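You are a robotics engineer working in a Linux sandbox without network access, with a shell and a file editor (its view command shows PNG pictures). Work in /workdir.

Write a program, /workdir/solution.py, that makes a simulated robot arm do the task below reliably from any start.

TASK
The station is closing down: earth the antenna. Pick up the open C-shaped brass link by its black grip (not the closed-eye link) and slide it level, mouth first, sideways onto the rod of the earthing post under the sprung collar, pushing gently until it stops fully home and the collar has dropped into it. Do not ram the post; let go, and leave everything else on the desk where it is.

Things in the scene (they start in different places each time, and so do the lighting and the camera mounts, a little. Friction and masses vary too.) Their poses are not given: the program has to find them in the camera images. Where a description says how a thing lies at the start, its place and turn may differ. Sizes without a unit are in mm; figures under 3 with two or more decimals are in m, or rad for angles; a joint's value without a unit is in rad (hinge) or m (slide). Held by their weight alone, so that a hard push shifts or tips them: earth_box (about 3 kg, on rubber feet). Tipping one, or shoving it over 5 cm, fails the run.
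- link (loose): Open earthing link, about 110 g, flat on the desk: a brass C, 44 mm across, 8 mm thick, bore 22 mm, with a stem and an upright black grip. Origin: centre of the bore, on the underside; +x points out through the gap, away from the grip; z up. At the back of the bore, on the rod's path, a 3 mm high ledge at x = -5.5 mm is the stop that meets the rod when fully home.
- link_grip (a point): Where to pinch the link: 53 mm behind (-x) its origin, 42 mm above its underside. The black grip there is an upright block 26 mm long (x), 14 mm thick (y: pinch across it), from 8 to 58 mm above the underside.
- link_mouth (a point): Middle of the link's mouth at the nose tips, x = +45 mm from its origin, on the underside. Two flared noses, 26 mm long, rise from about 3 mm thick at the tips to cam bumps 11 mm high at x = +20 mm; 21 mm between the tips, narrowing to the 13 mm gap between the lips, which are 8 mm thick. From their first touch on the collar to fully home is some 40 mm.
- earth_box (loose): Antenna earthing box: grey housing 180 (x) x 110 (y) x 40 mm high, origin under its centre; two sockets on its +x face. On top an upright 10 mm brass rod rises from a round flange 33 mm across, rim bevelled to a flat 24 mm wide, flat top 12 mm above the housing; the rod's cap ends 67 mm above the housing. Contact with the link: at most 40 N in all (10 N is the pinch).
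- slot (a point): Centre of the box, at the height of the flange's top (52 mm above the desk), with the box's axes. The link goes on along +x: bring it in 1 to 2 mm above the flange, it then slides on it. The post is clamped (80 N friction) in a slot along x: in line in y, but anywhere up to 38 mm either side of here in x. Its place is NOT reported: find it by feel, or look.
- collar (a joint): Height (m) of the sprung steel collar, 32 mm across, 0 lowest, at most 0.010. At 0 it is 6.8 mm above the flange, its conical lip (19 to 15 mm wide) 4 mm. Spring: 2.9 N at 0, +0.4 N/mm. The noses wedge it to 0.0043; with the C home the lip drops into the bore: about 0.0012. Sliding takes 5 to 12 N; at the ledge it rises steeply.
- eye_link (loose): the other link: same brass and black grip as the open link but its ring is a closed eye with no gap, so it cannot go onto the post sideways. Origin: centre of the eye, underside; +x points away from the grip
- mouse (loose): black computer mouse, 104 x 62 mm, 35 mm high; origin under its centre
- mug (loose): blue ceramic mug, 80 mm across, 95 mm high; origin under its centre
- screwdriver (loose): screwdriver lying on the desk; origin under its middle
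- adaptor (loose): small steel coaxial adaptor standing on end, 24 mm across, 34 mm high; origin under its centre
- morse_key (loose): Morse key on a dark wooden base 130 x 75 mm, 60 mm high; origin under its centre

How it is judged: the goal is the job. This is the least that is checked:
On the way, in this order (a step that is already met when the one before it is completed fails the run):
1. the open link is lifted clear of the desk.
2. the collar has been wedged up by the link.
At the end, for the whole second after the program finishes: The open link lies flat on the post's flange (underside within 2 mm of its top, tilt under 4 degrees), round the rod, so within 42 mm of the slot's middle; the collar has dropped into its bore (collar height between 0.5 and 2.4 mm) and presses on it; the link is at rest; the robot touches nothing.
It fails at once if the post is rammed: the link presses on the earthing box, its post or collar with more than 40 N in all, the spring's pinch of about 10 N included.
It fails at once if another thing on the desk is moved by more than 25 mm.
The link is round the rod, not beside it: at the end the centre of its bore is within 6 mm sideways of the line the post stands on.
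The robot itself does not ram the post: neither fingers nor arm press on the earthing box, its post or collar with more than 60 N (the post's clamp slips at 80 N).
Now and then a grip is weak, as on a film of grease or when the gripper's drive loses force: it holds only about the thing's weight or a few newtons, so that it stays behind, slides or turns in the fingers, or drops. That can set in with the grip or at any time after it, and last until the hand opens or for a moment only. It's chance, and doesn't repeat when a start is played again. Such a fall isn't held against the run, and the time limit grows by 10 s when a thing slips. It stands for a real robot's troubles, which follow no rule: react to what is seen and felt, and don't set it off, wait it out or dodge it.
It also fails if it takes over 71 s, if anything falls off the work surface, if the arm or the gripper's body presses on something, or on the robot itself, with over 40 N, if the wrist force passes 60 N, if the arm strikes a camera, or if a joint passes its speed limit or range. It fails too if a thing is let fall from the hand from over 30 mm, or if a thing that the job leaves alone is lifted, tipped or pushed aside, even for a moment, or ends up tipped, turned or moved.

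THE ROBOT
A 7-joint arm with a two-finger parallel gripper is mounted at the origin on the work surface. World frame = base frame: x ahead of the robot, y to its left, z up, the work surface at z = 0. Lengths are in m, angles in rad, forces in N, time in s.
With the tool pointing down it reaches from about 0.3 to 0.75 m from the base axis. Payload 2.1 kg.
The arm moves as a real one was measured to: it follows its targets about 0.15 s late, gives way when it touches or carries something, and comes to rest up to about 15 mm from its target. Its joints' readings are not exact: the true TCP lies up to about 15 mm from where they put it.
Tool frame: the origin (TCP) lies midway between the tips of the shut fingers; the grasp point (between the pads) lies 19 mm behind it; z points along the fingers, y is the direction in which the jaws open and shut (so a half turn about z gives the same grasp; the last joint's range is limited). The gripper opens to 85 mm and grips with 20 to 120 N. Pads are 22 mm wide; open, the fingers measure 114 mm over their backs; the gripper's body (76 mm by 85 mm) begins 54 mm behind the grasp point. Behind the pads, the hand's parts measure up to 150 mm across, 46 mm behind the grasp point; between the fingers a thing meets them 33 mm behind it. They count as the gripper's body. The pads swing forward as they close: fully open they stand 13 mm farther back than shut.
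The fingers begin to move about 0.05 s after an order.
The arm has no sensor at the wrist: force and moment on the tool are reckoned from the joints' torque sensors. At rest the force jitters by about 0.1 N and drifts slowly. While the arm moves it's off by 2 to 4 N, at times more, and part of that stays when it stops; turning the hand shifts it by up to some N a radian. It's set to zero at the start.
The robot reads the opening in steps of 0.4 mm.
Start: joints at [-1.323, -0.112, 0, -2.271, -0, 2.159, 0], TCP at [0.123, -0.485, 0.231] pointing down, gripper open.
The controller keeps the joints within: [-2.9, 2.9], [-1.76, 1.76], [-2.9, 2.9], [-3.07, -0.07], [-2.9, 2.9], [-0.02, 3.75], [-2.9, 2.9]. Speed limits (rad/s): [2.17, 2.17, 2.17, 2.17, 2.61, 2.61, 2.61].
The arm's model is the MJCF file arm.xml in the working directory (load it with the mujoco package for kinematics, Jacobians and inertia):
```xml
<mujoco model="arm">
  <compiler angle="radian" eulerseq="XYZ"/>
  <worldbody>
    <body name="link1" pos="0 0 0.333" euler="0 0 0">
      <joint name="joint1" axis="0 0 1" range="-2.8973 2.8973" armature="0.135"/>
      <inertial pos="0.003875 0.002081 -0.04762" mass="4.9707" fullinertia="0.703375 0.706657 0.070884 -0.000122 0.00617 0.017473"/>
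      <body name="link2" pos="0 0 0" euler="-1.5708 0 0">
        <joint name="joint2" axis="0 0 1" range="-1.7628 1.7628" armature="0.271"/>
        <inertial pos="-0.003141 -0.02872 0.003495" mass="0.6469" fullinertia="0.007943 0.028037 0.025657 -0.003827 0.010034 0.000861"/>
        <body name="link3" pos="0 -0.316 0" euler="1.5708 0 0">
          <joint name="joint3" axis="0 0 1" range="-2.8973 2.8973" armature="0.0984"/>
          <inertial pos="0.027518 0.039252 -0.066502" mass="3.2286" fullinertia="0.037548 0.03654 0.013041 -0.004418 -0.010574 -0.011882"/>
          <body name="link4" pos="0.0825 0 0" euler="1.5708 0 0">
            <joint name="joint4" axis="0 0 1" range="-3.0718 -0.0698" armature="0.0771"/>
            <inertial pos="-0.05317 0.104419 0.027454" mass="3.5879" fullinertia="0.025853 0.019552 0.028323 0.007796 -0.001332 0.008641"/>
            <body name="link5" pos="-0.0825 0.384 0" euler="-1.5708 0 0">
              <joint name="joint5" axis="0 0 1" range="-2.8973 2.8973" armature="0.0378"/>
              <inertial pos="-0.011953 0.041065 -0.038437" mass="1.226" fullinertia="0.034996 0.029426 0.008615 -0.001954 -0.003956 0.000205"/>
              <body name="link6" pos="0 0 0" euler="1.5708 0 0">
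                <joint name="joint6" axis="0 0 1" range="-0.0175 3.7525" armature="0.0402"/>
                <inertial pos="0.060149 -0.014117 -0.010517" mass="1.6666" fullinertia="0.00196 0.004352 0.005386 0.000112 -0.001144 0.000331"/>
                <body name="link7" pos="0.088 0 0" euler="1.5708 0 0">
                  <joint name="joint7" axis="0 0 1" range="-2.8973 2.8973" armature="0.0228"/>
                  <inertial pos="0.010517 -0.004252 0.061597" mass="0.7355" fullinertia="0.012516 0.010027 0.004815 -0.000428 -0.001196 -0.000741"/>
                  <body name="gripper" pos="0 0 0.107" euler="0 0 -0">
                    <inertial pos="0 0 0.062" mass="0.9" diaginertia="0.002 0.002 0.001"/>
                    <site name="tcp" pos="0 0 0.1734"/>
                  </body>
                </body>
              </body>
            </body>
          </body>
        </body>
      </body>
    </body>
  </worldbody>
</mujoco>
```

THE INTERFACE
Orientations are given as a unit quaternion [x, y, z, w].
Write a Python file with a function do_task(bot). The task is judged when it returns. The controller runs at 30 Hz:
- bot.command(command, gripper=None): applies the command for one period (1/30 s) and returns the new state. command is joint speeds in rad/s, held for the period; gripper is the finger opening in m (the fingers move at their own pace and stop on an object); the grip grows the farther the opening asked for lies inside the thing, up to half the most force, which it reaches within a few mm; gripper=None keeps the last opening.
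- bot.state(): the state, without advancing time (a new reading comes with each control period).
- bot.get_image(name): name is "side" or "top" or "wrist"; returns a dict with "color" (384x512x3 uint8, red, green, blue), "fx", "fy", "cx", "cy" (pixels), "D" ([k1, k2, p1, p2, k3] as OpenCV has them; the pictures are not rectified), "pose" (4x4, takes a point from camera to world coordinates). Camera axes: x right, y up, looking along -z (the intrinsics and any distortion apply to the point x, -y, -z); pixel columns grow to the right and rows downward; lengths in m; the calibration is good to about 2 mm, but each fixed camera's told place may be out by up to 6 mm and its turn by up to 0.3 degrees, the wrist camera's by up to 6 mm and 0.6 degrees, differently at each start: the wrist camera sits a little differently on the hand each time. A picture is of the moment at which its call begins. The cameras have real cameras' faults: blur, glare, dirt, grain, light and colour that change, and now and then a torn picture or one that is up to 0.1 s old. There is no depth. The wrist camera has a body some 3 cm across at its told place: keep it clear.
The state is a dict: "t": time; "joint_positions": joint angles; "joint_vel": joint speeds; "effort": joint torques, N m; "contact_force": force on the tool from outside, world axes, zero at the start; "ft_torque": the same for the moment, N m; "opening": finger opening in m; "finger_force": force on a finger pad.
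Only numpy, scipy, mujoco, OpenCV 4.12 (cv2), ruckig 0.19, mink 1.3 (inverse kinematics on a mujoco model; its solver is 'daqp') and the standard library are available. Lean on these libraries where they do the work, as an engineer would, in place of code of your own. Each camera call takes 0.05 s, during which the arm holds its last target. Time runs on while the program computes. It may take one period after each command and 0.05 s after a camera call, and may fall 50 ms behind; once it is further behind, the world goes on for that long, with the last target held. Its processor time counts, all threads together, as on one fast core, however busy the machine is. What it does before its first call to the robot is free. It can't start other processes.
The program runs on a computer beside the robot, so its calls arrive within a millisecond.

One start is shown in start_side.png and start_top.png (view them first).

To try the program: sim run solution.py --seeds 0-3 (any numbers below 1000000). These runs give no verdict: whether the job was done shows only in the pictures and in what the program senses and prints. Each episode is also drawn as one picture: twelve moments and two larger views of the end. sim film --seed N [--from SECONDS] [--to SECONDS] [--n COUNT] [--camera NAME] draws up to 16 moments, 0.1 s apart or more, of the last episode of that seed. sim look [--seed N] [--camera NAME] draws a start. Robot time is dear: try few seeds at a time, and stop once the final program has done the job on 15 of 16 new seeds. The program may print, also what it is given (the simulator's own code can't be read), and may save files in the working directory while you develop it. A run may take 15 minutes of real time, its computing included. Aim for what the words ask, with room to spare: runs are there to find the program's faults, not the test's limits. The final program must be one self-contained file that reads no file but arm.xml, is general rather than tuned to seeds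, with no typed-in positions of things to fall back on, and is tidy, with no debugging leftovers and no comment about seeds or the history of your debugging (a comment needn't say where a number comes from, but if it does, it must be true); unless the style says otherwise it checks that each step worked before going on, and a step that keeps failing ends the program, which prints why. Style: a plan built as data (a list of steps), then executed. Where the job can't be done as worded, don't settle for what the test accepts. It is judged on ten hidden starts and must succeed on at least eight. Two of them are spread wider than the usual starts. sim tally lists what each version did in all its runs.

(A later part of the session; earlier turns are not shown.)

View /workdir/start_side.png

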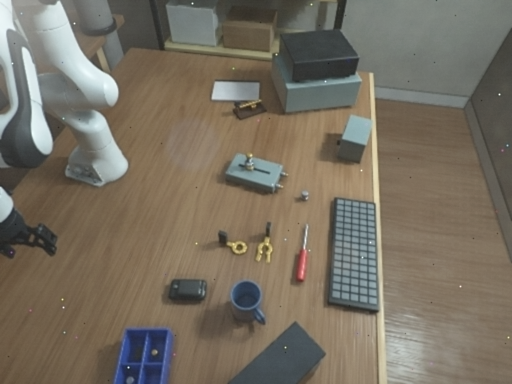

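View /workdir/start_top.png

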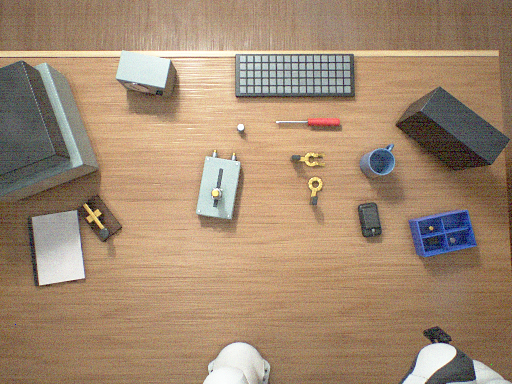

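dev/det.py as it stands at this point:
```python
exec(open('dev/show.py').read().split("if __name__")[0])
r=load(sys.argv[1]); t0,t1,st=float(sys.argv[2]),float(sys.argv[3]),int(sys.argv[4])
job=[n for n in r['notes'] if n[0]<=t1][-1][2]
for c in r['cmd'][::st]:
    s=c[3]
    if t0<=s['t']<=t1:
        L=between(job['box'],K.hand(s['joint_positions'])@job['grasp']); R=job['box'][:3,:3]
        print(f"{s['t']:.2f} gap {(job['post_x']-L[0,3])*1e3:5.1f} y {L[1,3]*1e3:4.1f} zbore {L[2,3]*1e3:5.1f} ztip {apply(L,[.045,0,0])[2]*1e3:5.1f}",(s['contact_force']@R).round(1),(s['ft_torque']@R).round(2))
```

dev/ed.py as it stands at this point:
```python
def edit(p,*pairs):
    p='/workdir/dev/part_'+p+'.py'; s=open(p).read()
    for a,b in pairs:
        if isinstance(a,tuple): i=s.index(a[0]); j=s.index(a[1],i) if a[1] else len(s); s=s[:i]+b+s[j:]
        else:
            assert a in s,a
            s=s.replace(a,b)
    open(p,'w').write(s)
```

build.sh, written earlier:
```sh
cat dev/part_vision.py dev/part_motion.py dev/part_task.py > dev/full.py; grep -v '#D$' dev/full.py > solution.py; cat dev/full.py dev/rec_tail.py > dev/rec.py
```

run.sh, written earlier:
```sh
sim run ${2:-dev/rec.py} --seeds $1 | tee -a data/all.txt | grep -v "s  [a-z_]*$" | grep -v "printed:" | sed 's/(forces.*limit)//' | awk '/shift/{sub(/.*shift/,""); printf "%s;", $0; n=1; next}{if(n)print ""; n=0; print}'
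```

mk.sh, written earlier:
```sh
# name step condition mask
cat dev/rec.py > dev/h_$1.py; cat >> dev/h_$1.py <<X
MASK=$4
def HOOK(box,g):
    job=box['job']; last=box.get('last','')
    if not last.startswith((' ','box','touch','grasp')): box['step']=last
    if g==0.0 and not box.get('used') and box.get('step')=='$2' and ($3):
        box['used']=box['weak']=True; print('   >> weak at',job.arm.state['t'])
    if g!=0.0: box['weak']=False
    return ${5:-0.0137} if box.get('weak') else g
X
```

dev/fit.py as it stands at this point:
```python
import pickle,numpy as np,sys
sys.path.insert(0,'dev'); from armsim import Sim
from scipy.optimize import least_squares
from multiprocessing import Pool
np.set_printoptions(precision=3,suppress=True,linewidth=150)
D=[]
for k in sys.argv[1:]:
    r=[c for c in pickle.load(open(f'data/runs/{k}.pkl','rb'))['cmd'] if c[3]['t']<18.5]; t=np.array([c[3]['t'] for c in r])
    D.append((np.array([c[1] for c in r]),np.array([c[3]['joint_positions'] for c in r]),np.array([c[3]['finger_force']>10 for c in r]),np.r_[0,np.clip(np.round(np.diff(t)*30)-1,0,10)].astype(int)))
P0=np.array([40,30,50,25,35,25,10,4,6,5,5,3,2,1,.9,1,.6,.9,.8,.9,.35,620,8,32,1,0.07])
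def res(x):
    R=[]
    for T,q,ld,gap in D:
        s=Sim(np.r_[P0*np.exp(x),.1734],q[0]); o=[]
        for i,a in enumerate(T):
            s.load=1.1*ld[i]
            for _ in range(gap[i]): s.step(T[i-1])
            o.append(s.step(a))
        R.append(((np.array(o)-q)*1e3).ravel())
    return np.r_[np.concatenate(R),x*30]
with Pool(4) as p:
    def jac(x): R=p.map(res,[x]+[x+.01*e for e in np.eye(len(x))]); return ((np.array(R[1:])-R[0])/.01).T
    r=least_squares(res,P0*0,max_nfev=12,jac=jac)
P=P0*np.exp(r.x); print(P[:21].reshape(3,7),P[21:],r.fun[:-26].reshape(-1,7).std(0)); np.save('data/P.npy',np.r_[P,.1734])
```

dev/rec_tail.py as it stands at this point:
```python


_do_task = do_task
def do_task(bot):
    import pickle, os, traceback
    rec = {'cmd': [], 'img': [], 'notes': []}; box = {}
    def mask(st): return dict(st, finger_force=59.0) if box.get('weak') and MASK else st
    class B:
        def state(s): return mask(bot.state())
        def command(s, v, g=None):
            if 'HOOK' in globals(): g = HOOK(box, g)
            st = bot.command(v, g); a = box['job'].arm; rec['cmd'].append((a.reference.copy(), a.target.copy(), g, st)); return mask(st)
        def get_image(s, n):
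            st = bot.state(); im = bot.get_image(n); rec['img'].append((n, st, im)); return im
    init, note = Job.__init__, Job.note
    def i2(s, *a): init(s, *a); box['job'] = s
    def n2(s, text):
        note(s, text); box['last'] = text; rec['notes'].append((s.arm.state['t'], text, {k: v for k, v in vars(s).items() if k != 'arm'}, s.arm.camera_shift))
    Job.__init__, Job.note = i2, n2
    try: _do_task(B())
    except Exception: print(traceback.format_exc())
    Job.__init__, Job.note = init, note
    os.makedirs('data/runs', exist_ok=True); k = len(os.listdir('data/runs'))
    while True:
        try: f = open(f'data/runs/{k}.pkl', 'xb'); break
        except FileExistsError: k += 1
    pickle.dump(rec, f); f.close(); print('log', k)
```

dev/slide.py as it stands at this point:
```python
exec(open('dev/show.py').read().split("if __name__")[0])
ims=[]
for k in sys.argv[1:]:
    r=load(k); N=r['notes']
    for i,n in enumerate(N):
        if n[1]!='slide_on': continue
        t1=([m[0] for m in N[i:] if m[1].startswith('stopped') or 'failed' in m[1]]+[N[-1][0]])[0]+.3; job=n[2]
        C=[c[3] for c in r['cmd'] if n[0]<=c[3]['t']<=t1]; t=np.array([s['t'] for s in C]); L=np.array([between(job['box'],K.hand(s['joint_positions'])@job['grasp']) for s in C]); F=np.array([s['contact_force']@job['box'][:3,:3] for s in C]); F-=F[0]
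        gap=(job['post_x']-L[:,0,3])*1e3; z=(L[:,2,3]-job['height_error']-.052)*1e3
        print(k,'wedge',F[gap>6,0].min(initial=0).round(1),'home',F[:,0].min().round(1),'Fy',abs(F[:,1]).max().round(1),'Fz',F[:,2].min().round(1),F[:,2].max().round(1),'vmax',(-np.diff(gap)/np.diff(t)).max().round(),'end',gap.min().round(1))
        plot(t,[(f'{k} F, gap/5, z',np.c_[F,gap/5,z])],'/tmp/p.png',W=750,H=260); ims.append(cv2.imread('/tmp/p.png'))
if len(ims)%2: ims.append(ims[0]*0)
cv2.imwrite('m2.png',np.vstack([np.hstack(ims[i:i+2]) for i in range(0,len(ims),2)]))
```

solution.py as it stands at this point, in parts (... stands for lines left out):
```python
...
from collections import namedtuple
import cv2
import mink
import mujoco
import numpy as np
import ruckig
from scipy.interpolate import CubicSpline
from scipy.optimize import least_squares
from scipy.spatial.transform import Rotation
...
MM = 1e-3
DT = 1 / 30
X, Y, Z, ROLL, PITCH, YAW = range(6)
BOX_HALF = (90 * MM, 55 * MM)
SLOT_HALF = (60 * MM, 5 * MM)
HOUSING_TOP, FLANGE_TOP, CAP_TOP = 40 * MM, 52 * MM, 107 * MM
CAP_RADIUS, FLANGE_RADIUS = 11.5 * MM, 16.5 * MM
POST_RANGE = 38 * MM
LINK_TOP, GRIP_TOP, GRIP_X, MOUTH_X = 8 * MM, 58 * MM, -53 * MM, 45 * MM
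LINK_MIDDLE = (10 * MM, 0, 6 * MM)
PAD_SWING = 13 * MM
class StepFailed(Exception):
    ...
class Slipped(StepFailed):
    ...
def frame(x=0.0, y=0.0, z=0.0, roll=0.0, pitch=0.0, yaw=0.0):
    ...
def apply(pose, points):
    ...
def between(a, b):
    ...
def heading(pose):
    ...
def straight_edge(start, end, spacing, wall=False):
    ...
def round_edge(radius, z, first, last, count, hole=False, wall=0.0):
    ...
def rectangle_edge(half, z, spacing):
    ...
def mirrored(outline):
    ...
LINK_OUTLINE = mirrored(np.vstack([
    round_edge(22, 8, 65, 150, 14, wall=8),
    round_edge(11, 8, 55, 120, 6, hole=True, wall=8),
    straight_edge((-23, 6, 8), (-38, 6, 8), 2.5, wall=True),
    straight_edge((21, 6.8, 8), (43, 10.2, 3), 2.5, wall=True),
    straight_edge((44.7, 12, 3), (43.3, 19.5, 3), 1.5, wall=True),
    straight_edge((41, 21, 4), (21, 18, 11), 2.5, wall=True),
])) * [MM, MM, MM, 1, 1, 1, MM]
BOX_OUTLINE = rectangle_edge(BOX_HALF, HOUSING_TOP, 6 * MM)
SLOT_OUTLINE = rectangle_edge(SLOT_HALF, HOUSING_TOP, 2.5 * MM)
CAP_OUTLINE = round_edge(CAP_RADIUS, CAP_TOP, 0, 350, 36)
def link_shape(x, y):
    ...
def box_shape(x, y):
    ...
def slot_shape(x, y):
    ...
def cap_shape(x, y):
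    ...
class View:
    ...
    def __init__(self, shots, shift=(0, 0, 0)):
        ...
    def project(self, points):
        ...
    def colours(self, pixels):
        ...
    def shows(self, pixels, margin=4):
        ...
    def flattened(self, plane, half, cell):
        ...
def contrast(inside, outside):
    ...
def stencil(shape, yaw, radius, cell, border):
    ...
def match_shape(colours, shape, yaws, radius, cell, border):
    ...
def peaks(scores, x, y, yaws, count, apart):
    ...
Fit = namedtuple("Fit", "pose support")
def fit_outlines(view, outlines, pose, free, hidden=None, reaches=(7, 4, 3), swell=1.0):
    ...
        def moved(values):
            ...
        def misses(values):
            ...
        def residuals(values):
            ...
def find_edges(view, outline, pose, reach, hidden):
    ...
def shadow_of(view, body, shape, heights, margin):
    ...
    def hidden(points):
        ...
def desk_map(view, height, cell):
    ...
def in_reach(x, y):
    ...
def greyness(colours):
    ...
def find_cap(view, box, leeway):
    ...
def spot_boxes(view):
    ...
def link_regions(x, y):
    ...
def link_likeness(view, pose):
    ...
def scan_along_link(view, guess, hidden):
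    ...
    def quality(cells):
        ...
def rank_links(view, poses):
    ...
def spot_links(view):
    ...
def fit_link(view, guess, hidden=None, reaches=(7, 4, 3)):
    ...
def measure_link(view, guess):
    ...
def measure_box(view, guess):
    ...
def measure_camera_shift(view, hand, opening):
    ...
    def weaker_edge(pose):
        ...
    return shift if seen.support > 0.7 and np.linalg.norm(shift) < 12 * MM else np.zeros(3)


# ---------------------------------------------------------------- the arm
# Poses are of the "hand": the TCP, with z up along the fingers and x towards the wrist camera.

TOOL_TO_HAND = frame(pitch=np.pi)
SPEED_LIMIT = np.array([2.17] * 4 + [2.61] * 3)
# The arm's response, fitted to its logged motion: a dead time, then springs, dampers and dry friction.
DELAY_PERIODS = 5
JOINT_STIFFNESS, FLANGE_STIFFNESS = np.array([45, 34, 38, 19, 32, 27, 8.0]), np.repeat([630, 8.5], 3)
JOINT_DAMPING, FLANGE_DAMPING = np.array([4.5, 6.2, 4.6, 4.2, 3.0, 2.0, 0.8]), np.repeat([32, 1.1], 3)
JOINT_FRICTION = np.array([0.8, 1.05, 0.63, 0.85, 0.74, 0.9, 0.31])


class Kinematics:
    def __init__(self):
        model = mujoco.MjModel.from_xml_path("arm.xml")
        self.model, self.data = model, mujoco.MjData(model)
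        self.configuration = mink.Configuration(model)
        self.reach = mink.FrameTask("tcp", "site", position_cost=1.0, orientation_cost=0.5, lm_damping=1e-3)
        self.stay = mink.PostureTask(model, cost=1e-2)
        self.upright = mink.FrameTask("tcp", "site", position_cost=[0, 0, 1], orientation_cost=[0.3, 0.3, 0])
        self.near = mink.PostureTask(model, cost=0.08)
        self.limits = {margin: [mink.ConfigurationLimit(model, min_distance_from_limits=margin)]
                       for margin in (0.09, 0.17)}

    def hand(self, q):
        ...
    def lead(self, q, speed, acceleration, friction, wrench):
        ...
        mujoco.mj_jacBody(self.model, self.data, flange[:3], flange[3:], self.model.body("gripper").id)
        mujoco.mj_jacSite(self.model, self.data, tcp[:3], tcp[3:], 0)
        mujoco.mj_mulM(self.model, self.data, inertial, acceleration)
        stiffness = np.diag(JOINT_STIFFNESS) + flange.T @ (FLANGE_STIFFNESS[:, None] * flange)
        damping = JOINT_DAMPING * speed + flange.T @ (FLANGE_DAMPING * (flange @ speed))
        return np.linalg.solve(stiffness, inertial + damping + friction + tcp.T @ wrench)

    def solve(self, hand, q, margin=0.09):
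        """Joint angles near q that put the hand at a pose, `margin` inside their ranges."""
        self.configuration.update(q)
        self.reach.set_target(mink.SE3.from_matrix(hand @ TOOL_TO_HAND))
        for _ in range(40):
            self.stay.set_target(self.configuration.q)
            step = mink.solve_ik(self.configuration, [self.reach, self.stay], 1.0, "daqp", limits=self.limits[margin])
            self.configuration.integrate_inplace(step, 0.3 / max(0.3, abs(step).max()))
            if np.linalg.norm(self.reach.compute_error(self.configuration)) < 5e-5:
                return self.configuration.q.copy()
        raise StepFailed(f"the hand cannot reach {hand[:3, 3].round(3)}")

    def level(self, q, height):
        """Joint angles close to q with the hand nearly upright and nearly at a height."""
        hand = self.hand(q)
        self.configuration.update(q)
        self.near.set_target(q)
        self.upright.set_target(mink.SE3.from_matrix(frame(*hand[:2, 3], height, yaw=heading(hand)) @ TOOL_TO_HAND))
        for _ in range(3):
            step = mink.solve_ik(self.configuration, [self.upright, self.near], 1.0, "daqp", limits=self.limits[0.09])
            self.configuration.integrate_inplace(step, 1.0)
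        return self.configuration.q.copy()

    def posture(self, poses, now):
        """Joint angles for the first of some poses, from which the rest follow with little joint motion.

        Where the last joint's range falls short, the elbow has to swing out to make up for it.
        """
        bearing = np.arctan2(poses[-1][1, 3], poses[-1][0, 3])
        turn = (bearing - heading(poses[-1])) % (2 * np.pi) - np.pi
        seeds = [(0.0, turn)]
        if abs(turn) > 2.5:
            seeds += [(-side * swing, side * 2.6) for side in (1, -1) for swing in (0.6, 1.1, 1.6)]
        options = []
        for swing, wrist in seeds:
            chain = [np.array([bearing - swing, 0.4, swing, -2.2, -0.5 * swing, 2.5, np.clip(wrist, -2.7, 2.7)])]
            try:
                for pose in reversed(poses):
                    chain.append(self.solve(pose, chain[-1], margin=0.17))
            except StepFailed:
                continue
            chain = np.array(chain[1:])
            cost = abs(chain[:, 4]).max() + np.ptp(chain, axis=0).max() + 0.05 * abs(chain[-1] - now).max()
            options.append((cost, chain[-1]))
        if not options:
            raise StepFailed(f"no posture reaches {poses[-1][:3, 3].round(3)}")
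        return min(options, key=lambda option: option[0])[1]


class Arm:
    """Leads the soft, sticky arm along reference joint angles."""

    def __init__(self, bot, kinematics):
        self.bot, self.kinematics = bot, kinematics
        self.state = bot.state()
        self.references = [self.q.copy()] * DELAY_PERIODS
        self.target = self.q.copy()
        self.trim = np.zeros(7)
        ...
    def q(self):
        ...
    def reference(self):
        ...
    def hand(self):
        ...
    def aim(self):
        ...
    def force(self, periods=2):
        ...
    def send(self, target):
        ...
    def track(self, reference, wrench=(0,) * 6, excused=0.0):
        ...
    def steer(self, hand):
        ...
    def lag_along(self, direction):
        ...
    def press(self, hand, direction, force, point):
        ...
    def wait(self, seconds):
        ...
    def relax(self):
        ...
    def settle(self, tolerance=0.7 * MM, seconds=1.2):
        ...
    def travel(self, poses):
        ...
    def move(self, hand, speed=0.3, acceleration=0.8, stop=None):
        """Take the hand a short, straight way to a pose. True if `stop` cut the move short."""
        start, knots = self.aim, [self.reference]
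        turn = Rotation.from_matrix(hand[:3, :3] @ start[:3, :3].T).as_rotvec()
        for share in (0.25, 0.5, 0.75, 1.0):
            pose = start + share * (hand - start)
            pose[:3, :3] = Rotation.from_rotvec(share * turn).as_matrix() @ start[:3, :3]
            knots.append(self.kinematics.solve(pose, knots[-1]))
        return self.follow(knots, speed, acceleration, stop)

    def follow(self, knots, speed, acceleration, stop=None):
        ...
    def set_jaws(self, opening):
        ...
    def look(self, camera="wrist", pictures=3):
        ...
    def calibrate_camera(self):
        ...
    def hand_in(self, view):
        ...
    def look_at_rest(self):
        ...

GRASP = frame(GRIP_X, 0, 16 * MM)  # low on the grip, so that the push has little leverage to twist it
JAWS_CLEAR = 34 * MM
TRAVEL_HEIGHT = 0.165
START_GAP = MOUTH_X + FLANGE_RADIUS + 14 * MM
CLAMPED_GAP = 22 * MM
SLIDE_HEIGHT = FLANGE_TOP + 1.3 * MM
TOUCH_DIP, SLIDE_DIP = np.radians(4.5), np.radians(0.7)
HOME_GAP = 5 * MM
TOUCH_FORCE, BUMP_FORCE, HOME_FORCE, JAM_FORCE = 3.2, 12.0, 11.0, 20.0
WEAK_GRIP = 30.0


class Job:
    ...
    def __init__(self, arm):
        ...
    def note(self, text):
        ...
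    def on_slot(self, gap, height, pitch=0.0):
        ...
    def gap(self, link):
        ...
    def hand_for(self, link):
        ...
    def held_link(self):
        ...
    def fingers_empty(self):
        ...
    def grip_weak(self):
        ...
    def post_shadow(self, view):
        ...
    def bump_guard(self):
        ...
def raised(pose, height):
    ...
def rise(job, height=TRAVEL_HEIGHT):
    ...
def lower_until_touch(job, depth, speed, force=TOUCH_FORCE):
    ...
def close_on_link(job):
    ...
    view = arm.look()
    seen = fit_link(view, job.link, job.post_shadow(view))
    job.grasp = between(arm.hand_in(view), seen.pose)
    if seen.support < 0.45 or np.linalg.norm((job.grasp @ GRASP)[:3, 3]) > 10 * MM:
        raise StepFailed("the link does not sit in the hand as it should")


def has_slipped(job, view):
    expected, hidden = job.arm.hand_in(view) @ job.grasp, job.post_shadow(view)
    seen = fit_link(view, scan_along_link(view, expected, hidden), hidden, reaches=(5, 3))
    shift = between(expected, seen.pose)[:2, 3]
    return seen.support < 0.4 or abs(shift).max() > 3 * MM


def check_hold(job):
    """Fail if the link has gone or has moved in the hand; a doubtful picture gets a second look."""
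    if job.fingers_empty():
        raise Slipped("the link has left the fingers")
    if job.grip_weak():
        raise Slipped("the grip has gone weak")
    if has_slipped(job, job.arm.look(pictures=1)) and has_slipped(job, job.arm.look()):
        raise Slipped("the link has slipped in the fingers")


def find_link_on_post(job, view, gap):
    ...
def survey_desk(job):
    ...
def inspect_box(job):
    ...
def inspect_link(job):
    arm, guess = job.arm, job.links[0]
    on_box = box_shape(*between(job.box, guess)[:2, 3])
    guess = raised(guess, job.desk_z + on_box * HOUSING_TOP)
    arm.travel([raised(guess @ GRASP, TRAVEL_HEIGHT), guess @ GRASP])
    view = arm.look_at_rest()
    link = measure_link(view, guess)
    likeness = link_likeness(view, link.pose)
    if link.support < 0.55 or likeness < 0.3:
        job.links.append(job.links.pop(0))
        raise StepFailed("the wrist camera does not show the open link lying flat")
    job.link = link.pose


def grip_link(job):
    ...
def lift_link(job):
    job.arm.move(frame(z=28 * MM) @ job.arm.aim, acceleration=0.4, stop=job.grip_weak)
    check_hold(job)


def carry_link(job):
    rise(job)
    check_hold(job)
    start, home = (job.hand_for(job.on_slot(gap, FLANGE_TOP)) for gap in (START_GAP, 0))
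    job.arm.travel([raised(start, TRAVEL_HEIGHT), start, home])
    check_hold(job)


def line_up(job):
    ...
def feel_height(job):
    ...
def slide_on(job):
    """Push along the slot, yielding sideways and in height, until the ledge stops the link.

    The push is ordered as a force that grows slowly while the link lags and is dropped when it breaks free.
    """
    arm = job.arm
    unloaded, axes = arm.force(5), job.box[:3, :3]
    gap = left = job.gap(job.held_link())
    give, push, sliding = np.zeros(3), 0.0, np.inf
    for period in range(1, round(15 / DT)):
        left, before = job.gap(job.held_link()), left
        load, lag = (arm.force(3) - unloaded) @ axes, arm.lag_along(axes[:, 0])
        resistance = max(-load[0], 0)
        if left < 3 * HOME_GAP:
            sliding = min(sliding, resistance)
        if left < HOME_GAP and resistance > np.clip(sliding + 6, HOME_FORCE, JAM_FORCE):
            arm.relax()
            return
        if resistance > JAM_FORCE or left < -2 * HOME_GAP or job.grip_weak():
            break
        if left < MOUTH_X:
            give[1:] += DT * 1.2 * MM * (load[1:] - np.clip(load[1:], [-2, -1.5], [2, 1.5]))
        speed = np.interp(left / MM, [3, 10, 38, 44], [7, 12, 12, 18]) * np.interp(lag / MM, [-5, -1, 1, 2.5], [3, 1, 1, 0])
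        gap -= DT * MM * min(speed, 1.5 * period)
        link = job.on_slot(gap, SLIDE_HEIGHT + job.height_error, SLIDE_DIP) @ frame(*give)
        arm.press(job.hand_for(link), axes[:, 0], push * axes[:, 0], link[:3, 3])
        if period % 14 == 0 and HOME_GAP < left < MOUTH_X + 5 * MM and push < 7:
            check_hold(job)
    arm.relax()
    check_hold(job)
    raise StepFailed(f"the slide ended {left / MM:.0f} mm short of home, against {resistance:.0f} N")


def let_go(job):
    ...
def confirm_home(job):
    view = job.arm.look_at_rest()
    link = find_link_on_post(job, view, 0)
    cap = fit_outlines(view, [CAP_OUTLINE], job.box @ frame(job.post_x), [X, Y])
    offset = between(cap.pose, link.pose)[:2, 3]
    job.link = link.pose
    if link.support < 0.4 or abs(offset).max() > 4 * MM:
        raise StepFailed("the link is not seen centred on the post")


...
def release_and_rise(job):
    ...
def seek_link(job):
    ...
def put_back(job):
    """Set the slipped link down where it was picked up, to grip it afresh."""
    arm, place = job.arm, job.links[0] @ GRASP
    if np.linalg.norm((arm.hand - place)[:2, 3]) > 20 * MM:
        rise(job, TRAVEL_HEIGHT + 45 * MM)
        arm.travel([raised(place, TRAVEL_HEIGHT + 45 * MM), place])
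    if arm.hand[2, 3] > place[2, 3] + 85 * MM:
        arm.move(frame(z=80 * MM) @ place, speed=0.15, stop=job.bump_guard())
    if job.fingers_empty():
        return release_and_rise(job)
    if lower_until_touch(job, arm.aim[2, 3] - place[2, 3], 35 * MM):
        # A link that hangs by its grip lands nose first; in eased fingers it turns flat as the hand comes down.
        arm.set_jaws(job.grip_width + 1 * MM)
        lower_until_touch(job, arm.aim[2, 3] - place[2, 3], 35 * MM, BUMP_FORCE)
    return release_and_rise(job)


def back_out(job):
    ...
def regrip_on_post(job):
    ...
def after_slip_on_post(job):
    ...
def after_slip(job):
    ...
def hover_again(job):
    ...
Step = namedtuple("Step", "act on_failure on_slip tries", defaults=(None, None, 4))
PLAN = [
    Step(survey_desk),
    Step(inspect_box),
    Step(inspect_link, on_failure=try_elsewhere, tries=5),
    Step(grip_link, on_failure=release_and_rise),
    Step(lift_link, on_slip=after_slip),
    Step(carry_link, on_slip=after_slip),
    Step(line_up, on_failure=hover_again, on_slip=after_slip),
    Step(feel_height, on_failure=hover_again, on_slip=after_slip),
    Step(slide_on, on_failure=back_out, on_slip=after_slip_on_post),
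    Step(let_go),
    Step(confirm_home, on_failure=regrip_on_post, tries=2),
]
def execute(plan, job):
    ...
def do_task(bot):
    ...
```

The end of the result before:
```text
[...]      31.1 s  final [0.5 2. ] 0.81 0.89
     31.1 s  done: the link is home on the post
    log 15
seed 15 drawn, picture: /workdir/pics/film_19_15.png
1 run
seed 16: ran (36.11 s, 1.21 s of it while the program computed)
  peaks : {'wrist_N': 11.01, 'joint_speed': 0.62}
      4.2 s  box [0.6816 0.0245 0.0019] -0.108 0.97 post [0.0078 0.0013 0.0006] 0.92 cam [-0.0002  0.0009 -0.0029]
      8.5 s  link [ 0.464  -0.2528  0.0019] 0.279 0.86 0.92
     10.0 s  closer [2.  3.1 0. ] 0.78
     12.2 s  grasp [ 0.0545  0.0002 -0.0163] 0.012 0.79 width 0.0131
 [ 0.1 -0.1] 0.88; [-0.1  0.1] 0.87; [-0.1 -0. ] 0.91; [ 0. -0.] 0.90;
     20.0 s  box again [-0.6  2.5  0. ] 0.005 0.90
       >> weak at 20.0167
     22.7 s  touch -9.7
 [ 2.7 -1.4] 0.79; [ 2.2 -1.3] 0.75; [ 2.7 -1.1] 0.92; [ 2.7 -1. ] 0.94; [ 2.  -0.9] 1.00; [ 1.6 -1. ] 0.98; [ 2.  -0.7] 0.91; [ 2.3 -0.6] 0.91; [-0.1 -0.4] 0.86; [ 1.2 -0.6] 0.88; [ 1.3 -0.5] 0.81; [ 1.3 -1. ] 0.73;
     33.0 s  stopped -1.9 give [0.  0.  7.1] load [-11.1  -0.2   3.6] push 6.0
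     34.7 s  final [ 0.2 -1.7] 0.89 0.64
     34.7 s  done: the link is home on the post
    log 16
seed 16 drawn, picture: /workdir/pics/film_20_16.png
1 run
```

```bash
cd /workdir; python - <<'E'
import pickle,numpy as np
for k in (14,15,16):
    r=pickle.load(open(f'data/runs/{k}.pkl','rb')); print(np.percentile([c[3]['finger_force'] for c in r['cmd'] if c[2]==0.0137],[10,50,90]))
E
python dev/det.py 14 31 32.6 3
PYTHONPATH=dev python - <<'E'
from ed import edit
edit('task',
("def has_slipped(job, view):","def has_slipped(job, view, tolerance):"),
("abs(shift).max() > 3 * MM","abs(shift[0]) > tolerance or abs(shift[1]) > 3 * MM"),
("def check_hold(job):","def check_hold(job, tolerance=2.2 * MM):"),
("has_slipped(job, job.arm.look(pictures=1)) and has_slipped(job, job.arm.look())","all(has_slipped(job, job.arm.look(pictures=count), tolerance) for count in (1, 3))"),
("            check_hold(job)\n    arm.relax()","            check_hold(job, 3.5 * MM)\n    arm.relax()"),
("    check_hold(job)\n    raise StepFailed(f\"the slide","    check_hold(job, 3.5 * MM)\n    raise StepFailed(f\"the slide"),
("        if left < HOME_GAP and resistance > np.clip(sliding + 6, HOME_FORCE, JAM_FORCE):","""        # A snag just short of home feels like the ledge, so a stop there has to stand a firmer push.
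        firm = max(sliding + 6, np.interp(left, [0, HOME_GAP / 2], [HOME_FORCE, HOME_FORCE + 5]))
        if left < HOME_GAP and resistance > min(firm, JAM_FORCE):"""),
("abs(offset).max() > 4 * MM","offset[0] < -3 * MM or abs(offset).max() > 5 * MM"),
)
E
sh dev/build.sh
sh dev/mk.sh a slide_on "job.gap(job.held_link())<.038" True 0.01395; sh dev/mk.sh c carry_link "job.arm.hand[2,3]>.15 and np.linalg.norm((job.arm.hand-job.box)[:2,3])<.2" True 0.01392
(sh dev/run.sh 17 dev/h_a.py; sh dev/run.sh 18 dev/h_c.py)
```

```text
[18.32220188 18.68596941 19.29863307]
[19.07970768 19.20309305 19.80226493]
[18.66082755 18.82496774 19.31123811]
31.02 gap  13.4 y -0.6 zbore  52.8 ztip  52.2 [-8.2  2.   2.5] [0.16 2.14 0.19]
31.12 gap  13.1 y -0.6 zbore  52.8 ztip  52.3 [-8.2  1.7  1.6] [0.12 2.04 0.14]
31.23 gap  12.4 y -0.7 zbore  52.9 ztip  52.3 [-8.   1.8  1.5] [0.11 2.01 0.13]
31.32 gap  11.6 y -0.8 zbore  53.0 ztip  52.4 [-8.2  0.7 -0.6] [0.11 2.   0.07]
31.48 gap   9.9 y -0.7 zbore  53.0 ztip  52.6 [-8.8  0.8  0.8] [-0.15  2.13  0.05]
31.57 gap   8.9 y -0.7 zbore  53.1 ztip  52.6 [-8.7  1.7  1.6] [-0.29  2.13  0.08]
31.68 gap   7.9 y -0.7 zbore  53.1 ztip  52.7 [-8.2  1.3  0.6] [-0.29  2.06  0.06]
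31.77 gap   6.4 y -0.6 zbore  53.2 ztip  52.9 [-7.8  1.3  0.4] [-0.34  1.93  0.07]
31.88 gap   5.7 y -0.7 zbore  53.3 ztip  52.9 [-9.   0.7  1.2] [-0.31  2.19  0.02]
32.02 gap   5.5 y -0.7 zbore  53.3 ztip  52.7 [-9.6  1.1  2. ] [-0.28  2.47  0.09]
32.12 gap   5.4 y -0.7 zbore  53.3 ztip  52.7 [-11.1   1.2   2.8] [-0.24  2.74  0.06]
32.23 gap   5.2 y -0.7 zbore  53.4 ztip  52.7 [-11.9   0.8   3. ] [-0.2   2.89  0.03]
32.33 gap   5.1 y -0.7 zbore  53.4 ztip  52.8 [-12.5   0.9   2.8] [-0.2   3.11  0.03]
32.42 gap   5.0 y -0.7 zbore  53.4 ztip  52.8 [-13.3   0.9   3. ] [-0.19  3.31  0.03]
32.52 gap   5.1 y -0.8 zbore  53.3 ztip  52.6 [-1.5  1.1 -2.4] [-0.2  -0.23  0.09]
seed 17: ran (64.76 s, 1.48 s of it while the program computed)
  peaks : {'wrist_N': 13.17, 'joint_speed': 0.62}
      4.4 s  box [0.6741 0.0186 0.0014] -0.099 1.00 post [-0.0226  0.0027  0.0058] 1.00 cam [-0.0003  0.0012 -0.0042]
      8.2 s  link [ 0.545  -0.2951  0.0014] 1.274 0.82 0.87
      9.7 s  closer [ 2.4  0.3 -0. ] 0.74
     11.5 s  grasp [ 0.0545 -0.0004 -0.0164] -0.017 0.81 width 0.0135
 [-0.1 -0.3] 0.74; [-0.1 -0.2] 1.00; [-0.1 -0.1] 0.87; [-0.1 -0.3] 0.83;
     18.8 s  box again [-1.5  2.4  0. ] 0.003 0.93
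     20.5 s  touch -1.6
 [-0. -0.] 0.82; [ 0.2 -0.3] 0.72; [-0.3 -0. ] 0.81;
       >> weak at 24.4417
 [-0.3  0.1] 0.86; [-1.2  0.2] 0.89; [-7.6  0.4] 0.90; [-8.8  0.3] 0.90;
     25.7 s  slide_on failed: the link has slipped in the fingers
     38.3 s  link [ 0.5421 -0.307   0.0014] 1.301 0.82 0.87
     39.8 s  closer [2.7 0.1 0. ] 0.78
     41.9 s  grasp [ 0.0545 -0.0004 -0.0165] -0.016 0.76 width 0.0135
 [-0.2 -0.4] 0.79; [-0.2 -0.3] 0.95; [-0.1 -0.2] 0.89; [-0.2 -0.4] 0.85;
     49.1 s  box again [0.1 0.2 0. ] 0.002 0.98
     50.8 s  touch -1.7
 [ 0.1 -0. ] 0.86; [ 0.2 -0.3] 0.72; [-0.2 -0. ] 0.82; [-0.2  0. ] 0.86; [-0.3  0.1] 0.89; [0.2 0.1] 0.83; [0.2 0.2] 0.79; [-0.2  0.2] 0.87; [0.1 0.4] 0.83; [-0.5 -0.3] 0.77;
     61.6 s  stopped -1.9 give [ 0.  -0.2  0.4] load [-11.1  -0.7  -1.4] push 8.8
     63.4 s  final [-1.9  0.1] 0.77 0.67
     63.4 s  done: the link is home on the post
    log 17
seed 17 drawn, picture: /workdir/pics/film_21_17.png
1 run
seed 18: ran (52.79 s, 1.01 s of it while the program computed)
  peaks : {'wrist_N': 11.42, 'joint_speed': 0.62}
      3.8 s  box [0.5247 0.1085 0.005 ] -0.294 0.99 post [ 0.0335  0.0004 -0.0001] 1.00 cam [-0.0022  0.0011 -0.0038]
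      6.0 s  link [ 0.4316 -0.2472  0.005 ] -2.363 0.94 0.88
      7.4 s  closer [-2.3 -1.7  0. ] 0.92
      9.3 s  grasp [ 0.0513 -0.0008 -0.0163] -0.005 0.92 width 0.0131
 [0.3 0.4] 0.94; [0.3 0.5] 1.00;
       >> weak at 12.2
 [0.6 0.4] 0.95; [0.5 0.3] 0.82;
     14.8 s  box again [-2.1  1.8  0. ] -0.000 0.86
     17.2 s  touch -8.2
 [ 2.7 -0.6] 0.85; [ 2.7 -0.6] 0.90;
     19.0 s  feel_height failed: the link has slipped in the fingers
     27.6 s  link [ 0.4299 -0.2485  0.005 ] -2.371 0.93 0.89
     29.1 s  closer [-2.3 -1.1  0. ] 0.90
     31.0 s  grasp [ 0.0515 -0.0008 -0.0164] -0.012 0.88 width 0.0131
 [0.1 0.2] 0.93; [0.1 0.4] 1.00; [0.5 0.3] 0.95; [0.5 0.3] 0.82;
     36.5 s  box again [-0.2  0.   0. ] 0.001 0.86
     38.3 s  touch -0.4
 [-0.1 -0. ] 0.85; [-0.1 -0. ] 0.75; [-0.1  0.1] 0.86; [-0.1  0.1] 0.90; [-0.1  0.1] 0.90; [-0.1  0.2] 0.90; [0.3 0.1] 0.92; [0.2 0.1] 0.92; [0.  0.2] 0.84; [-0.1  0.1] 0.78; [-1.2 -0.2] 0.81;
     49.6 s  stopped -3.9 give [0.  0.  0.3] load [-11.1  -0.3   0.6] push 8.4
     51.4 s  final [-0.8  0.1] 0.83 0.86
     51.4 s  done: the link is home on the post
    log 18
seed 18 drawn, picture: /workdir/pics/film_22_18.png
1 run
```

```bash
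cd /workdir; PYTHONPATH=dev python - <<'E'
from ed import edit
edit('task',
("np.radians(0.7)","np.radians(1.3)"),
("            give[1:] += DT * 1.2 * MM * (load[1:] - np.clip(load[1:], [-2, -1.5], [2, 1.5]))",
"""            # Near home the ledge has to clear the flange's rim, so the hand takes a little of the spring's load.
            excess = load[1:] + [0, 1.2 * (HOME_GAP / 2 < left < 3 * HOME_GAP)]
            give[1:] += DT * 1.2 * MM * (excess - np.clip(excess, [-2, -1.5], [2, 1.5]))"""))
p='dev/rec_tail.py'; s=open(p).read()
s=s.replace("    Job.__init__, Job.note = init, note\n","    Job.__init__, Job.note = init, note\n    rec['end'] = [bot.get_image('top') for _ in range(3)]\n")
open(p,'w').write(s)
E
cat > dev/diff.py <<'E'
exec(open('dev/show.py').read().split("if __name__")[0])
out=[]
for k in sys.argv[1:]:
    r=load(k); a=View([i for n,_,i in r['img'] if n=='top'][:3]).image; b=View(r['end']).image
    a,b=[cv2.GaussianBlur(i,(0,0),.8) for i in (a,b)]; n=lambda i:i/(cv2.GaussianBlur(i,(0,0),12)+10)
    d=np.clip(128+300*(n(b)-n(a)),0,255); im=np.hstack([i[90:250,220:450,::-1] for i in (a,d)]); im=cv2.resize(np.uint8(im),None,fx=2,fy=2); cv2.putText(im,k,(3,20),0,.7,(255,0,0),2); out.append(im)
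if len(out)%2: out.append(out[0]*0)
cv2.imwrite('m.png',np.vstack([np.hstack(out[i:i+2]) for i in range(0,len(out),2)]))
E
sh dev/build.sh; sh dev/run.sh 34,10,46,37; python dev/diff.py 19 20 21 22; python dev/slide.py 19 20 21 22
```

View /workdir/m.png

```text
seed 34: ran (32.11 s, 0.89 s of it while the program computed)
  peaks : {'wrist_N': 10.71, 'joint_speed': 0.62}
      4.0 s  box [0.5871 0.2345 0.0053] 0.110 0.96 post [-0.0032  0.0015  0.0009] 1.00 cam [ 0.0011  0.0003 -0.0011]
      6.5 s  link [ 0.5868 -0.3548  0.0053] -2.954 0.99 0.90
      8.0 s  closer [-1.  -2.3  0. ] 0.93
      9.9 s  grasp [ 0.052  -0.0003 -0.0163] 0.017 0.81 width 0.0131
 [-0.4  0. ] 0.93; [-0.   0.1] 0.98; [0.3 0.2] 0.87; [0.5 0.2] 0.85;
     16.3 s  box again [-2.1  2.8  0. ] 0.000 0.95
     18.4 s  touch -4.5
 [0. 0.] 0.87; [-0.6  0. ] 0.68; [-0.6  0.3] 0.82; [-0.6  0.3] 0.89; [-0.7  0.4] 0.90; [-0.6  0.5] 0.90; [-0.4  0.5] 0.79; [-0.2  0.5] 0.81; [0.4 0.8] 0.71; [-0.2 -0.2] 0.79;
     28.9 s  stopped -4.0 give [ 0.  -0.3 -0.1] load [-11.2   0.8   0.9] push 8.7
     30.7 s  final [-1.2 -0. ] 0.88 0.75
     30.7 s  done: the link is home on the post
    log 21
seed 10: ran (30.12 s, 0.99 s of it while the program computed)
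  peaks : {'wrist_N': 10.9, 'joint_speed': 0.62}
      3.9 s  box [0.5787 0.1117 0.0069] -0.238 0.99 post [-0.0011  0.0003  0.0008] 1.00 cam [ 0.0026 -0.0007  0.0023]
      5.5 s  link [ 0.6049 -0.0376  0.0069] -0.953 0.93 0.94
      6.9 s  closer [-2.1  0.7  0. ] 0.84
      8.8 s  grasp [ 0.0515  0.0002 -0.0162] 0.017 0.79 width 0.0135
 [0.5 0.7] 0.84; [0.5 0.6] 0.93; [0.7 0.5] 0.88; [0.8 0.4] 0.88;
     13.8 s  box again [-2.4  2.7  0. ] 0.002 0.97
     15.7 s  touch -2.2
 [0. 0.] 0.88; [-0.5 -0. ] 0.78; [-0.6  0.2] 0.82; [-0.6  0.1] 0.89; [-0.7  0.1] 0.89; [-0.7  0.1] 0.89; [0.3 0.5] 0.88; [0.3 0.1] 0.83; [ 0.1 -0.1] 0.78; [ 0.1 -0.2] 0.80; [-1.7  0.2] 0.78;
     26.9 s  stopped -3.9 give [ 0.  -0.1 -0.4] load [-11.2  -0.2   0.8] push 7.9
     28.7 s  final [-1.   1.8] 0.88 0.81
     28.7 s  done: the link is home on the post
    log 20
seed 46: ran (13.12 s, 0.92 s of it while the program computed)
  peaks : {'wrist_N': 2.38, 'joint_speed': 0.62}
      4.0 s  box [0.6826 0.0218 0.006 ] 0.091 0.97 post [0.0318 0.0007 0.0006] 1.00 cam [-0.0007  0.0001 -0.0004]
      6.6 s  link [0.5148 0.0133 0.006 ] 0.324 0.82 0.86
      8.7 s  closer [0.5 2.6 0. ] 0.74
     10.6 s  grasp [ 0.0528  0.0008 -0.0161] 0.031 0.65 width 0.0131
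 [ 0.9 -0.1] 0.73;
     11.5 s  carry_link failed: the hand cannot reach [ 0.464 -0.001  0.108]
     11.6 s  carry_link failed: the hand cannot reach [ 0.464 -0.001  0.107]
     11.6 s  carry_link failed: the hand cannot reach [ 0.464 -0.001  0.107]
     11.7 s  giving up: carry_link keeps failing: the hand cannot reach [ 0.465 -0.001  0.107]
    log 19
seed 37: ran (34.54 s, 1.11 s of it while the program computed)
  peaks : {'wrist_N': 12.23, 'joint_speed': 0.62}
      4.2 s  box [0.6356 0.2354 0.0049] 0.140 0.99 post [-0.0163  0.0015  0.0006] 1.00 cam [ 0.0003 -0.0009  0.0031]
      7.9 s  link [ 0.5473 -0.2059  0.0049] 1.626 0.81 0.86
      9.3 s  closer [ 1.4 -0.3  0. ] 0.77
     11.2 s  grasp [ 0.0545  0.0002 -0.0165] 0.011 0.68 width 0.0131
 [-0.2 -0.7] 0.77; [-0.1 -0.7] 0.91; [-0.2 -0.9] 0.87; [-0.2 -0.9] 0.84;
     18.2 s  box again [-2.7  2.7  0. ] 0.001 0.89
     20.0 s  touch -0.1
 [-0.  0.] 0.85; [-0.7 -0. ] 0.79; [-0.5  0. ] 0.72; [-0.4  0.1] 0.87; [-0.5  0.2] 0.87; [-0.6  0.2] 0.87; [-0.5  0.3] 0.84; [-0.5  0.1] 0.81; [-0.7  0.1] 0.76; [-0.5  0.5] 0.79; [-0.5  0.7] 0.84;
     31.3 s  stopped -4.3 give [0.  0.2 0.2] load [-11.2   1.6  -0.2] push 10.1
     33.1 s  final [-0.1  0.2] 0.71 0.72
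     33.1 s  done: the link is home on the post
    log 22
seed 10 drawn, picture: /workdir/pics/film_26_10.png
seed 34 drawn, picture: /workdir/pics/film_26_34.png
seed 37 drawn, picture: /workdir/pics/film_26_37.png
seed 46 drawn, picture: /workdir/pics/film_26_46.png
4 run
20 wedge -12.3 home -12.3 Fy 2.9 Fz -5.2 9.5 vmax 64.0 end -4.0
21 wedge -10.1 home -11.2 Fy 2.6 Fz -4.7 9.4 vmax 68.0 end -4.0
22 wedge -13.7 home -13.7 Fy 3.7 Fz -4.2 5.1 vmax 70.0 end -4.5
```

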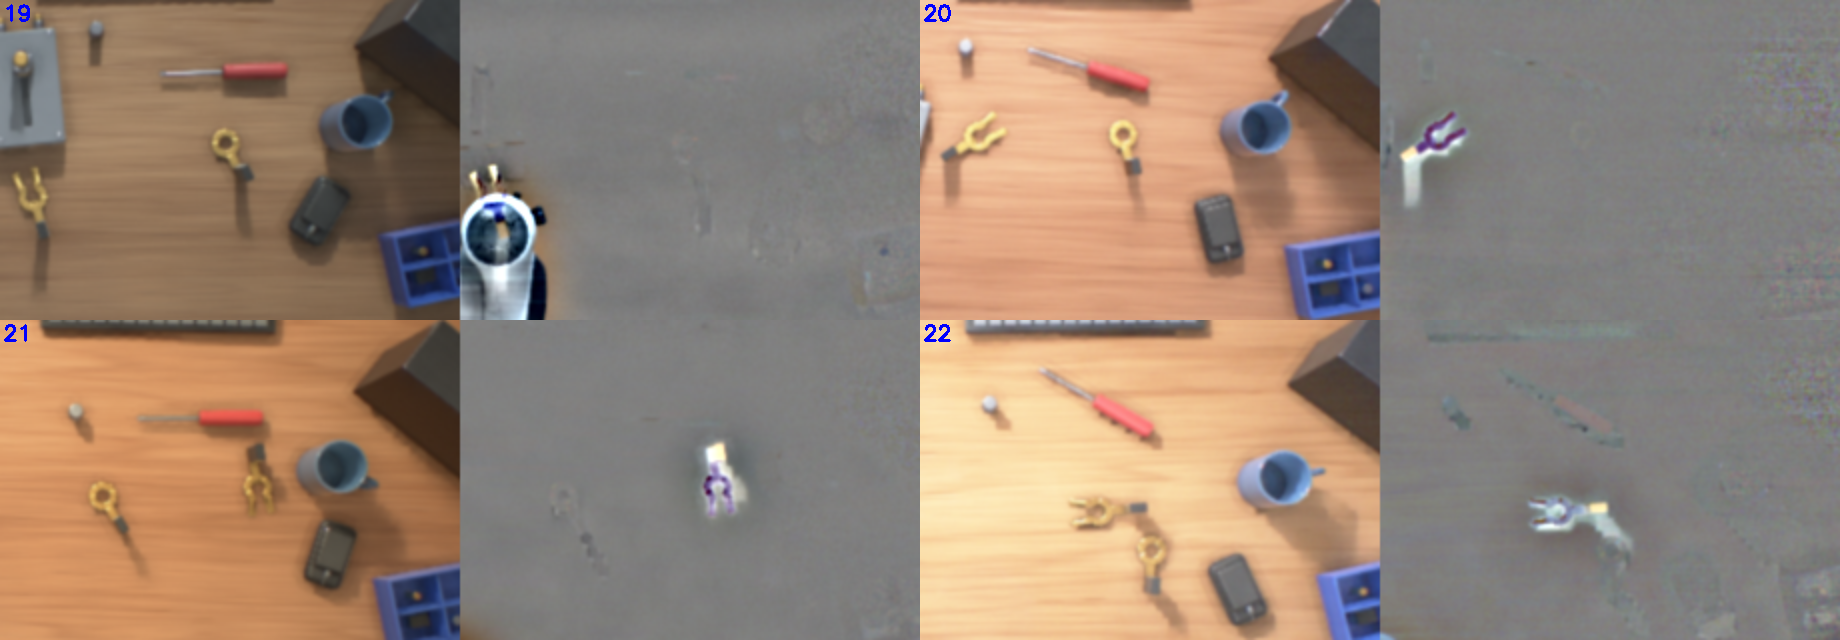

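```bash
cd /workdir; PYTHONPATH=dev python - <<'E'
from ed import edit
edit('motion',
(("    def posture(","class Arm"),'''    def posture(self, poses, now):
        """Joint angles for the first of some poses, from which the rest follow with little joint motion.

        Where the last joint's range falls short, the elbow has to swing out to make up for it. There must
        also be room to turn the hand a little either way, since the poses are still to be corrected.
        """
        bearing = np.arctan2(poses[-1][1, 3], poses[-1][0, 3])
        turn = (bearing - heading(poses[-1])) % (2 * np.pi) - np.pi
        seeds = [(0.0, turn)]
        if abs(turn) > 2.4:
            seeds += [(-side * swing, side * 2.6) for side in (1, -1) for swing in (0.7, 1.2, 1.7)]
        options = []
        for swing, wrist in seeds:
            chain = [np.array([bearing - swing, 0.4, swing, -2.2, -0.5 * swing, 2.5, np.clip(wrist, -2.7, 2.7)])]
            try:
                for pose in reversed(poses):
                    chain.append(self.solve(pose, chain[-1], ROOMY))
                turned = [abs(self.solve(pose @ frame(yaw=np.copysign(0.15, -q[6])), q) - q).max()
                          for pose, q in ((poses[0], chain[-1]), (poses[-1], chain[1]))]
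            except StepFailed:
                continue
            chain = np.array(chain[1:])
            effort = np.ptp(chain, axis=0).max() + 2 * max(turned) + 0.05 * abs(chain[-1] - now).max()
            options.append((abs(chain[:, 4]).max() + effort, chain[-1]))
        if not options:
            raise StepFailed(f"no posture reaches {poses[-1][:3, 3].round(3)}")
        return min(options, key=lambda option: option[0])[1]


'''),
("for margin in (0.09, 0.17)","for margin in (TIGHT, ROOMY)"),("margin=0.09","margin=TIGHT"),("self.limits[0.09]","self.limits[TIGHT]"),
("SPEED_LIMIT = np.array([2.17] * 4 + [2.61] * 3)\n","SPEED_LIMIT = np.array([2.17] * 4 + [2.61] * 3)\nTIGHT, ROOMY = 0.08, 0.2  # margins kept from the ends of the joints' ranges\n"),
("for _ in range(40):","for _ in range(25):"))
E
sh dev/build.sh
cat > dev/t_ik.py <<'E'
import sys,time; exec(open('solution.py').read())
np.set_printoptions(precision=2,suppress=True,linewidth=150)
K=Kinematics(); rng=np.random.default_rng(0); home=np.array([-1.323,-0.112,0,-2.271,0,2.159,0])
def line(q,b):
    a=K.hand(q); w=Rotation.from_matrix(b[:3,:3]@a[:3,:3].T).as_rotvec(); Q=[q]
    for s in (.25,.5,.75,1):
        p=a+s*(b-a); p[:3,:3]=Rotation.from_rotvec(s*w).as_matrix()@a[:3,:3]; Q.append(K.solve(p,Q[-1]))
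    M.append(abs(np.diff(Q,axis=0)).max()*4); return Q[-1]
def trav(q0,q1,z):
    hs=np.linspace(K.hand(q0)[2,3],z,6); kn=[K.level(q,h) for q,h in zip(np.linspace(q0,q1,6),hs)]; P=CubicSpline(np.linspace(0,1,6),[q0,*kn[1:-1],q1]); H=[K.hand(q) for q in P(np.linspace(0,1,25))]
    return min(h[2,3] for h in H),np.degrees(np.arccos(min(h[2,2] for h in H))),min(np.hypot(*h[:2,3]) for h in H),max(np.hypot(*h[:2,3]) for h in H)
R=[];bad=0
for i in range(500):
    M=[]; x,y=rng.uniform(.42,.68),rng.uniform(-.4,.05); L=frame(x,y,yaw=np.arctan2(y,x)+rng.uniform(-.7,.7)); B=frame(rng.uniform(.48,.74),rng.uniform(-.02,.3),yaw=rng.uniform(-.55,.5)); px=rng.uniform(-.038,.038)
    try:
        st='insp'; q0=K.posture([B@frame(-.055,0,.17),B@frame(-.09,0,.075)],home)
        st='link'; t=time.process_time(); q=K.posture([raised(L@GRASP,.165),L@GRASP],q0); t=time.process_time()-t; tr1=trav(q0,q,.165); L=L@frame(*rng.uniform(-.015,.015,2),yaw=rng.uniform(-.15,.15))
        for z in (.055,0,.028,.149): q=line(q,L@GRASP@frame(z=z))
        st='box'; s,h=B@frame(px-.1285,0,.068),B@frame(px-.053,0,.068); q1=K.posture([raised(s,.165),s,h],q); tr2=trav(q,q1,.165); q=q1
        for p in (s@frame(z=.012,pitch=.08),s@frame(z=-.005,pitch=.08),s@frame(pitch=.02),h,h@frame(z=.055)): q=line(q,p)
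        R.append([max(M[:4]),max(M[4:]),t,*tr1,*tr2,abs(q[4]),q[1]])
    except StepFailed as e: bad+=1; print(st,len(M),e,L[:2,3],round(heading(L),2),B[:2,3],round(heading(B),2),round(px,3))
print(bad); np.set_printoptions(precision=3); print(np.percentile(R,[0,1,5,50,95,99,100],axis=0))
E
python dev/t_ik.py
```

```text
link 0 the hand cannot reach [ 0.46 -0.11  0.12] [ 0.51 -0.1 ] 0.0 [0.51 0.18] 0.21 0.015
1
[[ 0.187  0.168  0.001  0.16   0.     0.371  0.437  0.155  0.     0.329  0.399  0.    -0.119]
 [ 0.2    0.179  0.002  0.162  0.001  0.381  0.478  0.156  0.001  0.352  0.467  0.001 -0.057]
 [ 0.217  0.2    0.01   0.163  0.003  0.407  0.524  0.159  0.007  0.378  0.496  0.003  0.08 ]
 [ 0.292  0.298  0.021  0.165  0.173  0.514  0.622  0.165  0.193  0.484  0.591  0.317  0.452]
 [ 1.321  0.959  0.036  0.165  0.811  0.623  0.706  0.165  1.058  0.603  0.678  0.923  0.832]
 [ 1.944  1.108  0.045  0.165  1.284  0.66   0.722  0.165  1.569  0.628  0.713  1.191  1.111]
 [ 3.637  1.517  0.052  0.165  2.063  0.707  0.741  0.165  2.165  0.659  0.724  1.293  1.275]]
```

```bash
cd /workdir; PYTHONPATH=dev python - <<'E'
from ed import edit
edit('motion',
('''                for pose in reversed(poses):
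                    chain.append(self.solve(pose, chain[-1], ROOMY))
                turned = [abs(self.solve(pose @ frame(yaw=np.copysign(0.15, -q[6])), q) - q).max()
                          for pose, q in ((poses[0], chain[-1]), (poses[-1], chain[1]))]
''','''                for pose in reversed(poses):
                    chain.append(self.solve(pose, chain[-1], ROOMY))
                turned = [abs(self.solve(pose @ frame(yaw=-0.2 * np.sign(q[6])), q) - q).max()
                          for pose, q in zip(reversed(poses), chain[1:])]
'''),
("np.ptp(chain, axis=0).max() + 2 * max(turned)","1.5 * np.ptp(chain, axis=0).max() + 2 * max(turned)"),
("for share in (0.25, 0.5, 0.75, 1.0):","for share in np.linspace(0, 1, 7)[1:]:"))
edit('task',("arm.travel([raised(guess @ GRASP, TRAVEL_HEIGHT), guess @ GRASP])","arm.travel(descent(guess @ GRASP, TRAVEL_HEIGHT))"),
("job.arm.travel([raised(start, TRAVEL_HEIGHT), start, home])","job.arm.travel(descent(start, TRAVEL_HEIGHT) + [home])"),
("arm.travel([raised(place, TRAVEL_HEIGHT + 45 * MM), place])","arm.travel(descent(place, TRAVEL_HEIGHT + 45 * MM))"),
("def rise(",'''def descent(pose, height):
    """Poses on the way straight down to a pose."""
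    return [raised(pose, z) for z in np.linspace(height, pose[2, 3], 4)]


def rise('''))
E
sh dev/build.sh; sed -i 's/\[raised(L@GRASP,.165),L@GRASP\]/descent(L@GRASP,.165)/; s/\[raised(s,.165),s,h\]/descent(s,.165)+[h]/' dev/t_ik.py; python dev/t_ik.py
```

```text
0
[[ 0.188  0.168  0.002  0.149  0.     0.371  0.468  0.145  0.     0.329  0.405  0.    -0.119]
 [ 0.2    0.179  0.002  0.159  0.001  0.381  0.485  0.155  0.001  0.352  0.467  0.    -0.057]
 [ 0.217  0.2    0.016  0.163  0.005  0.407  0.526  0.158  0.006  0.378  0.491  0.003  0.089]
 [ 0.295  0.309  0.02   0.165  0.173  0.514  0.622  0.165  0.193  0.483  0.59   0.367  0.468]
 [ 1.376  0.889  0.042  0.165  0.889  0.623  0.706  0.165  1.089  0.603  0.679  0.868  0.789]
 [ 2.111  1.021  0.05   0.165  1.295  0.66   0.722  0.165  1.601  0.628  0.713  1.022  0.902]
 [ 2.514  1.121  0.065  0.165  2.692  0.707  0.741  0.165  3.414  0.659  0.724  1.129  1.013]]
```

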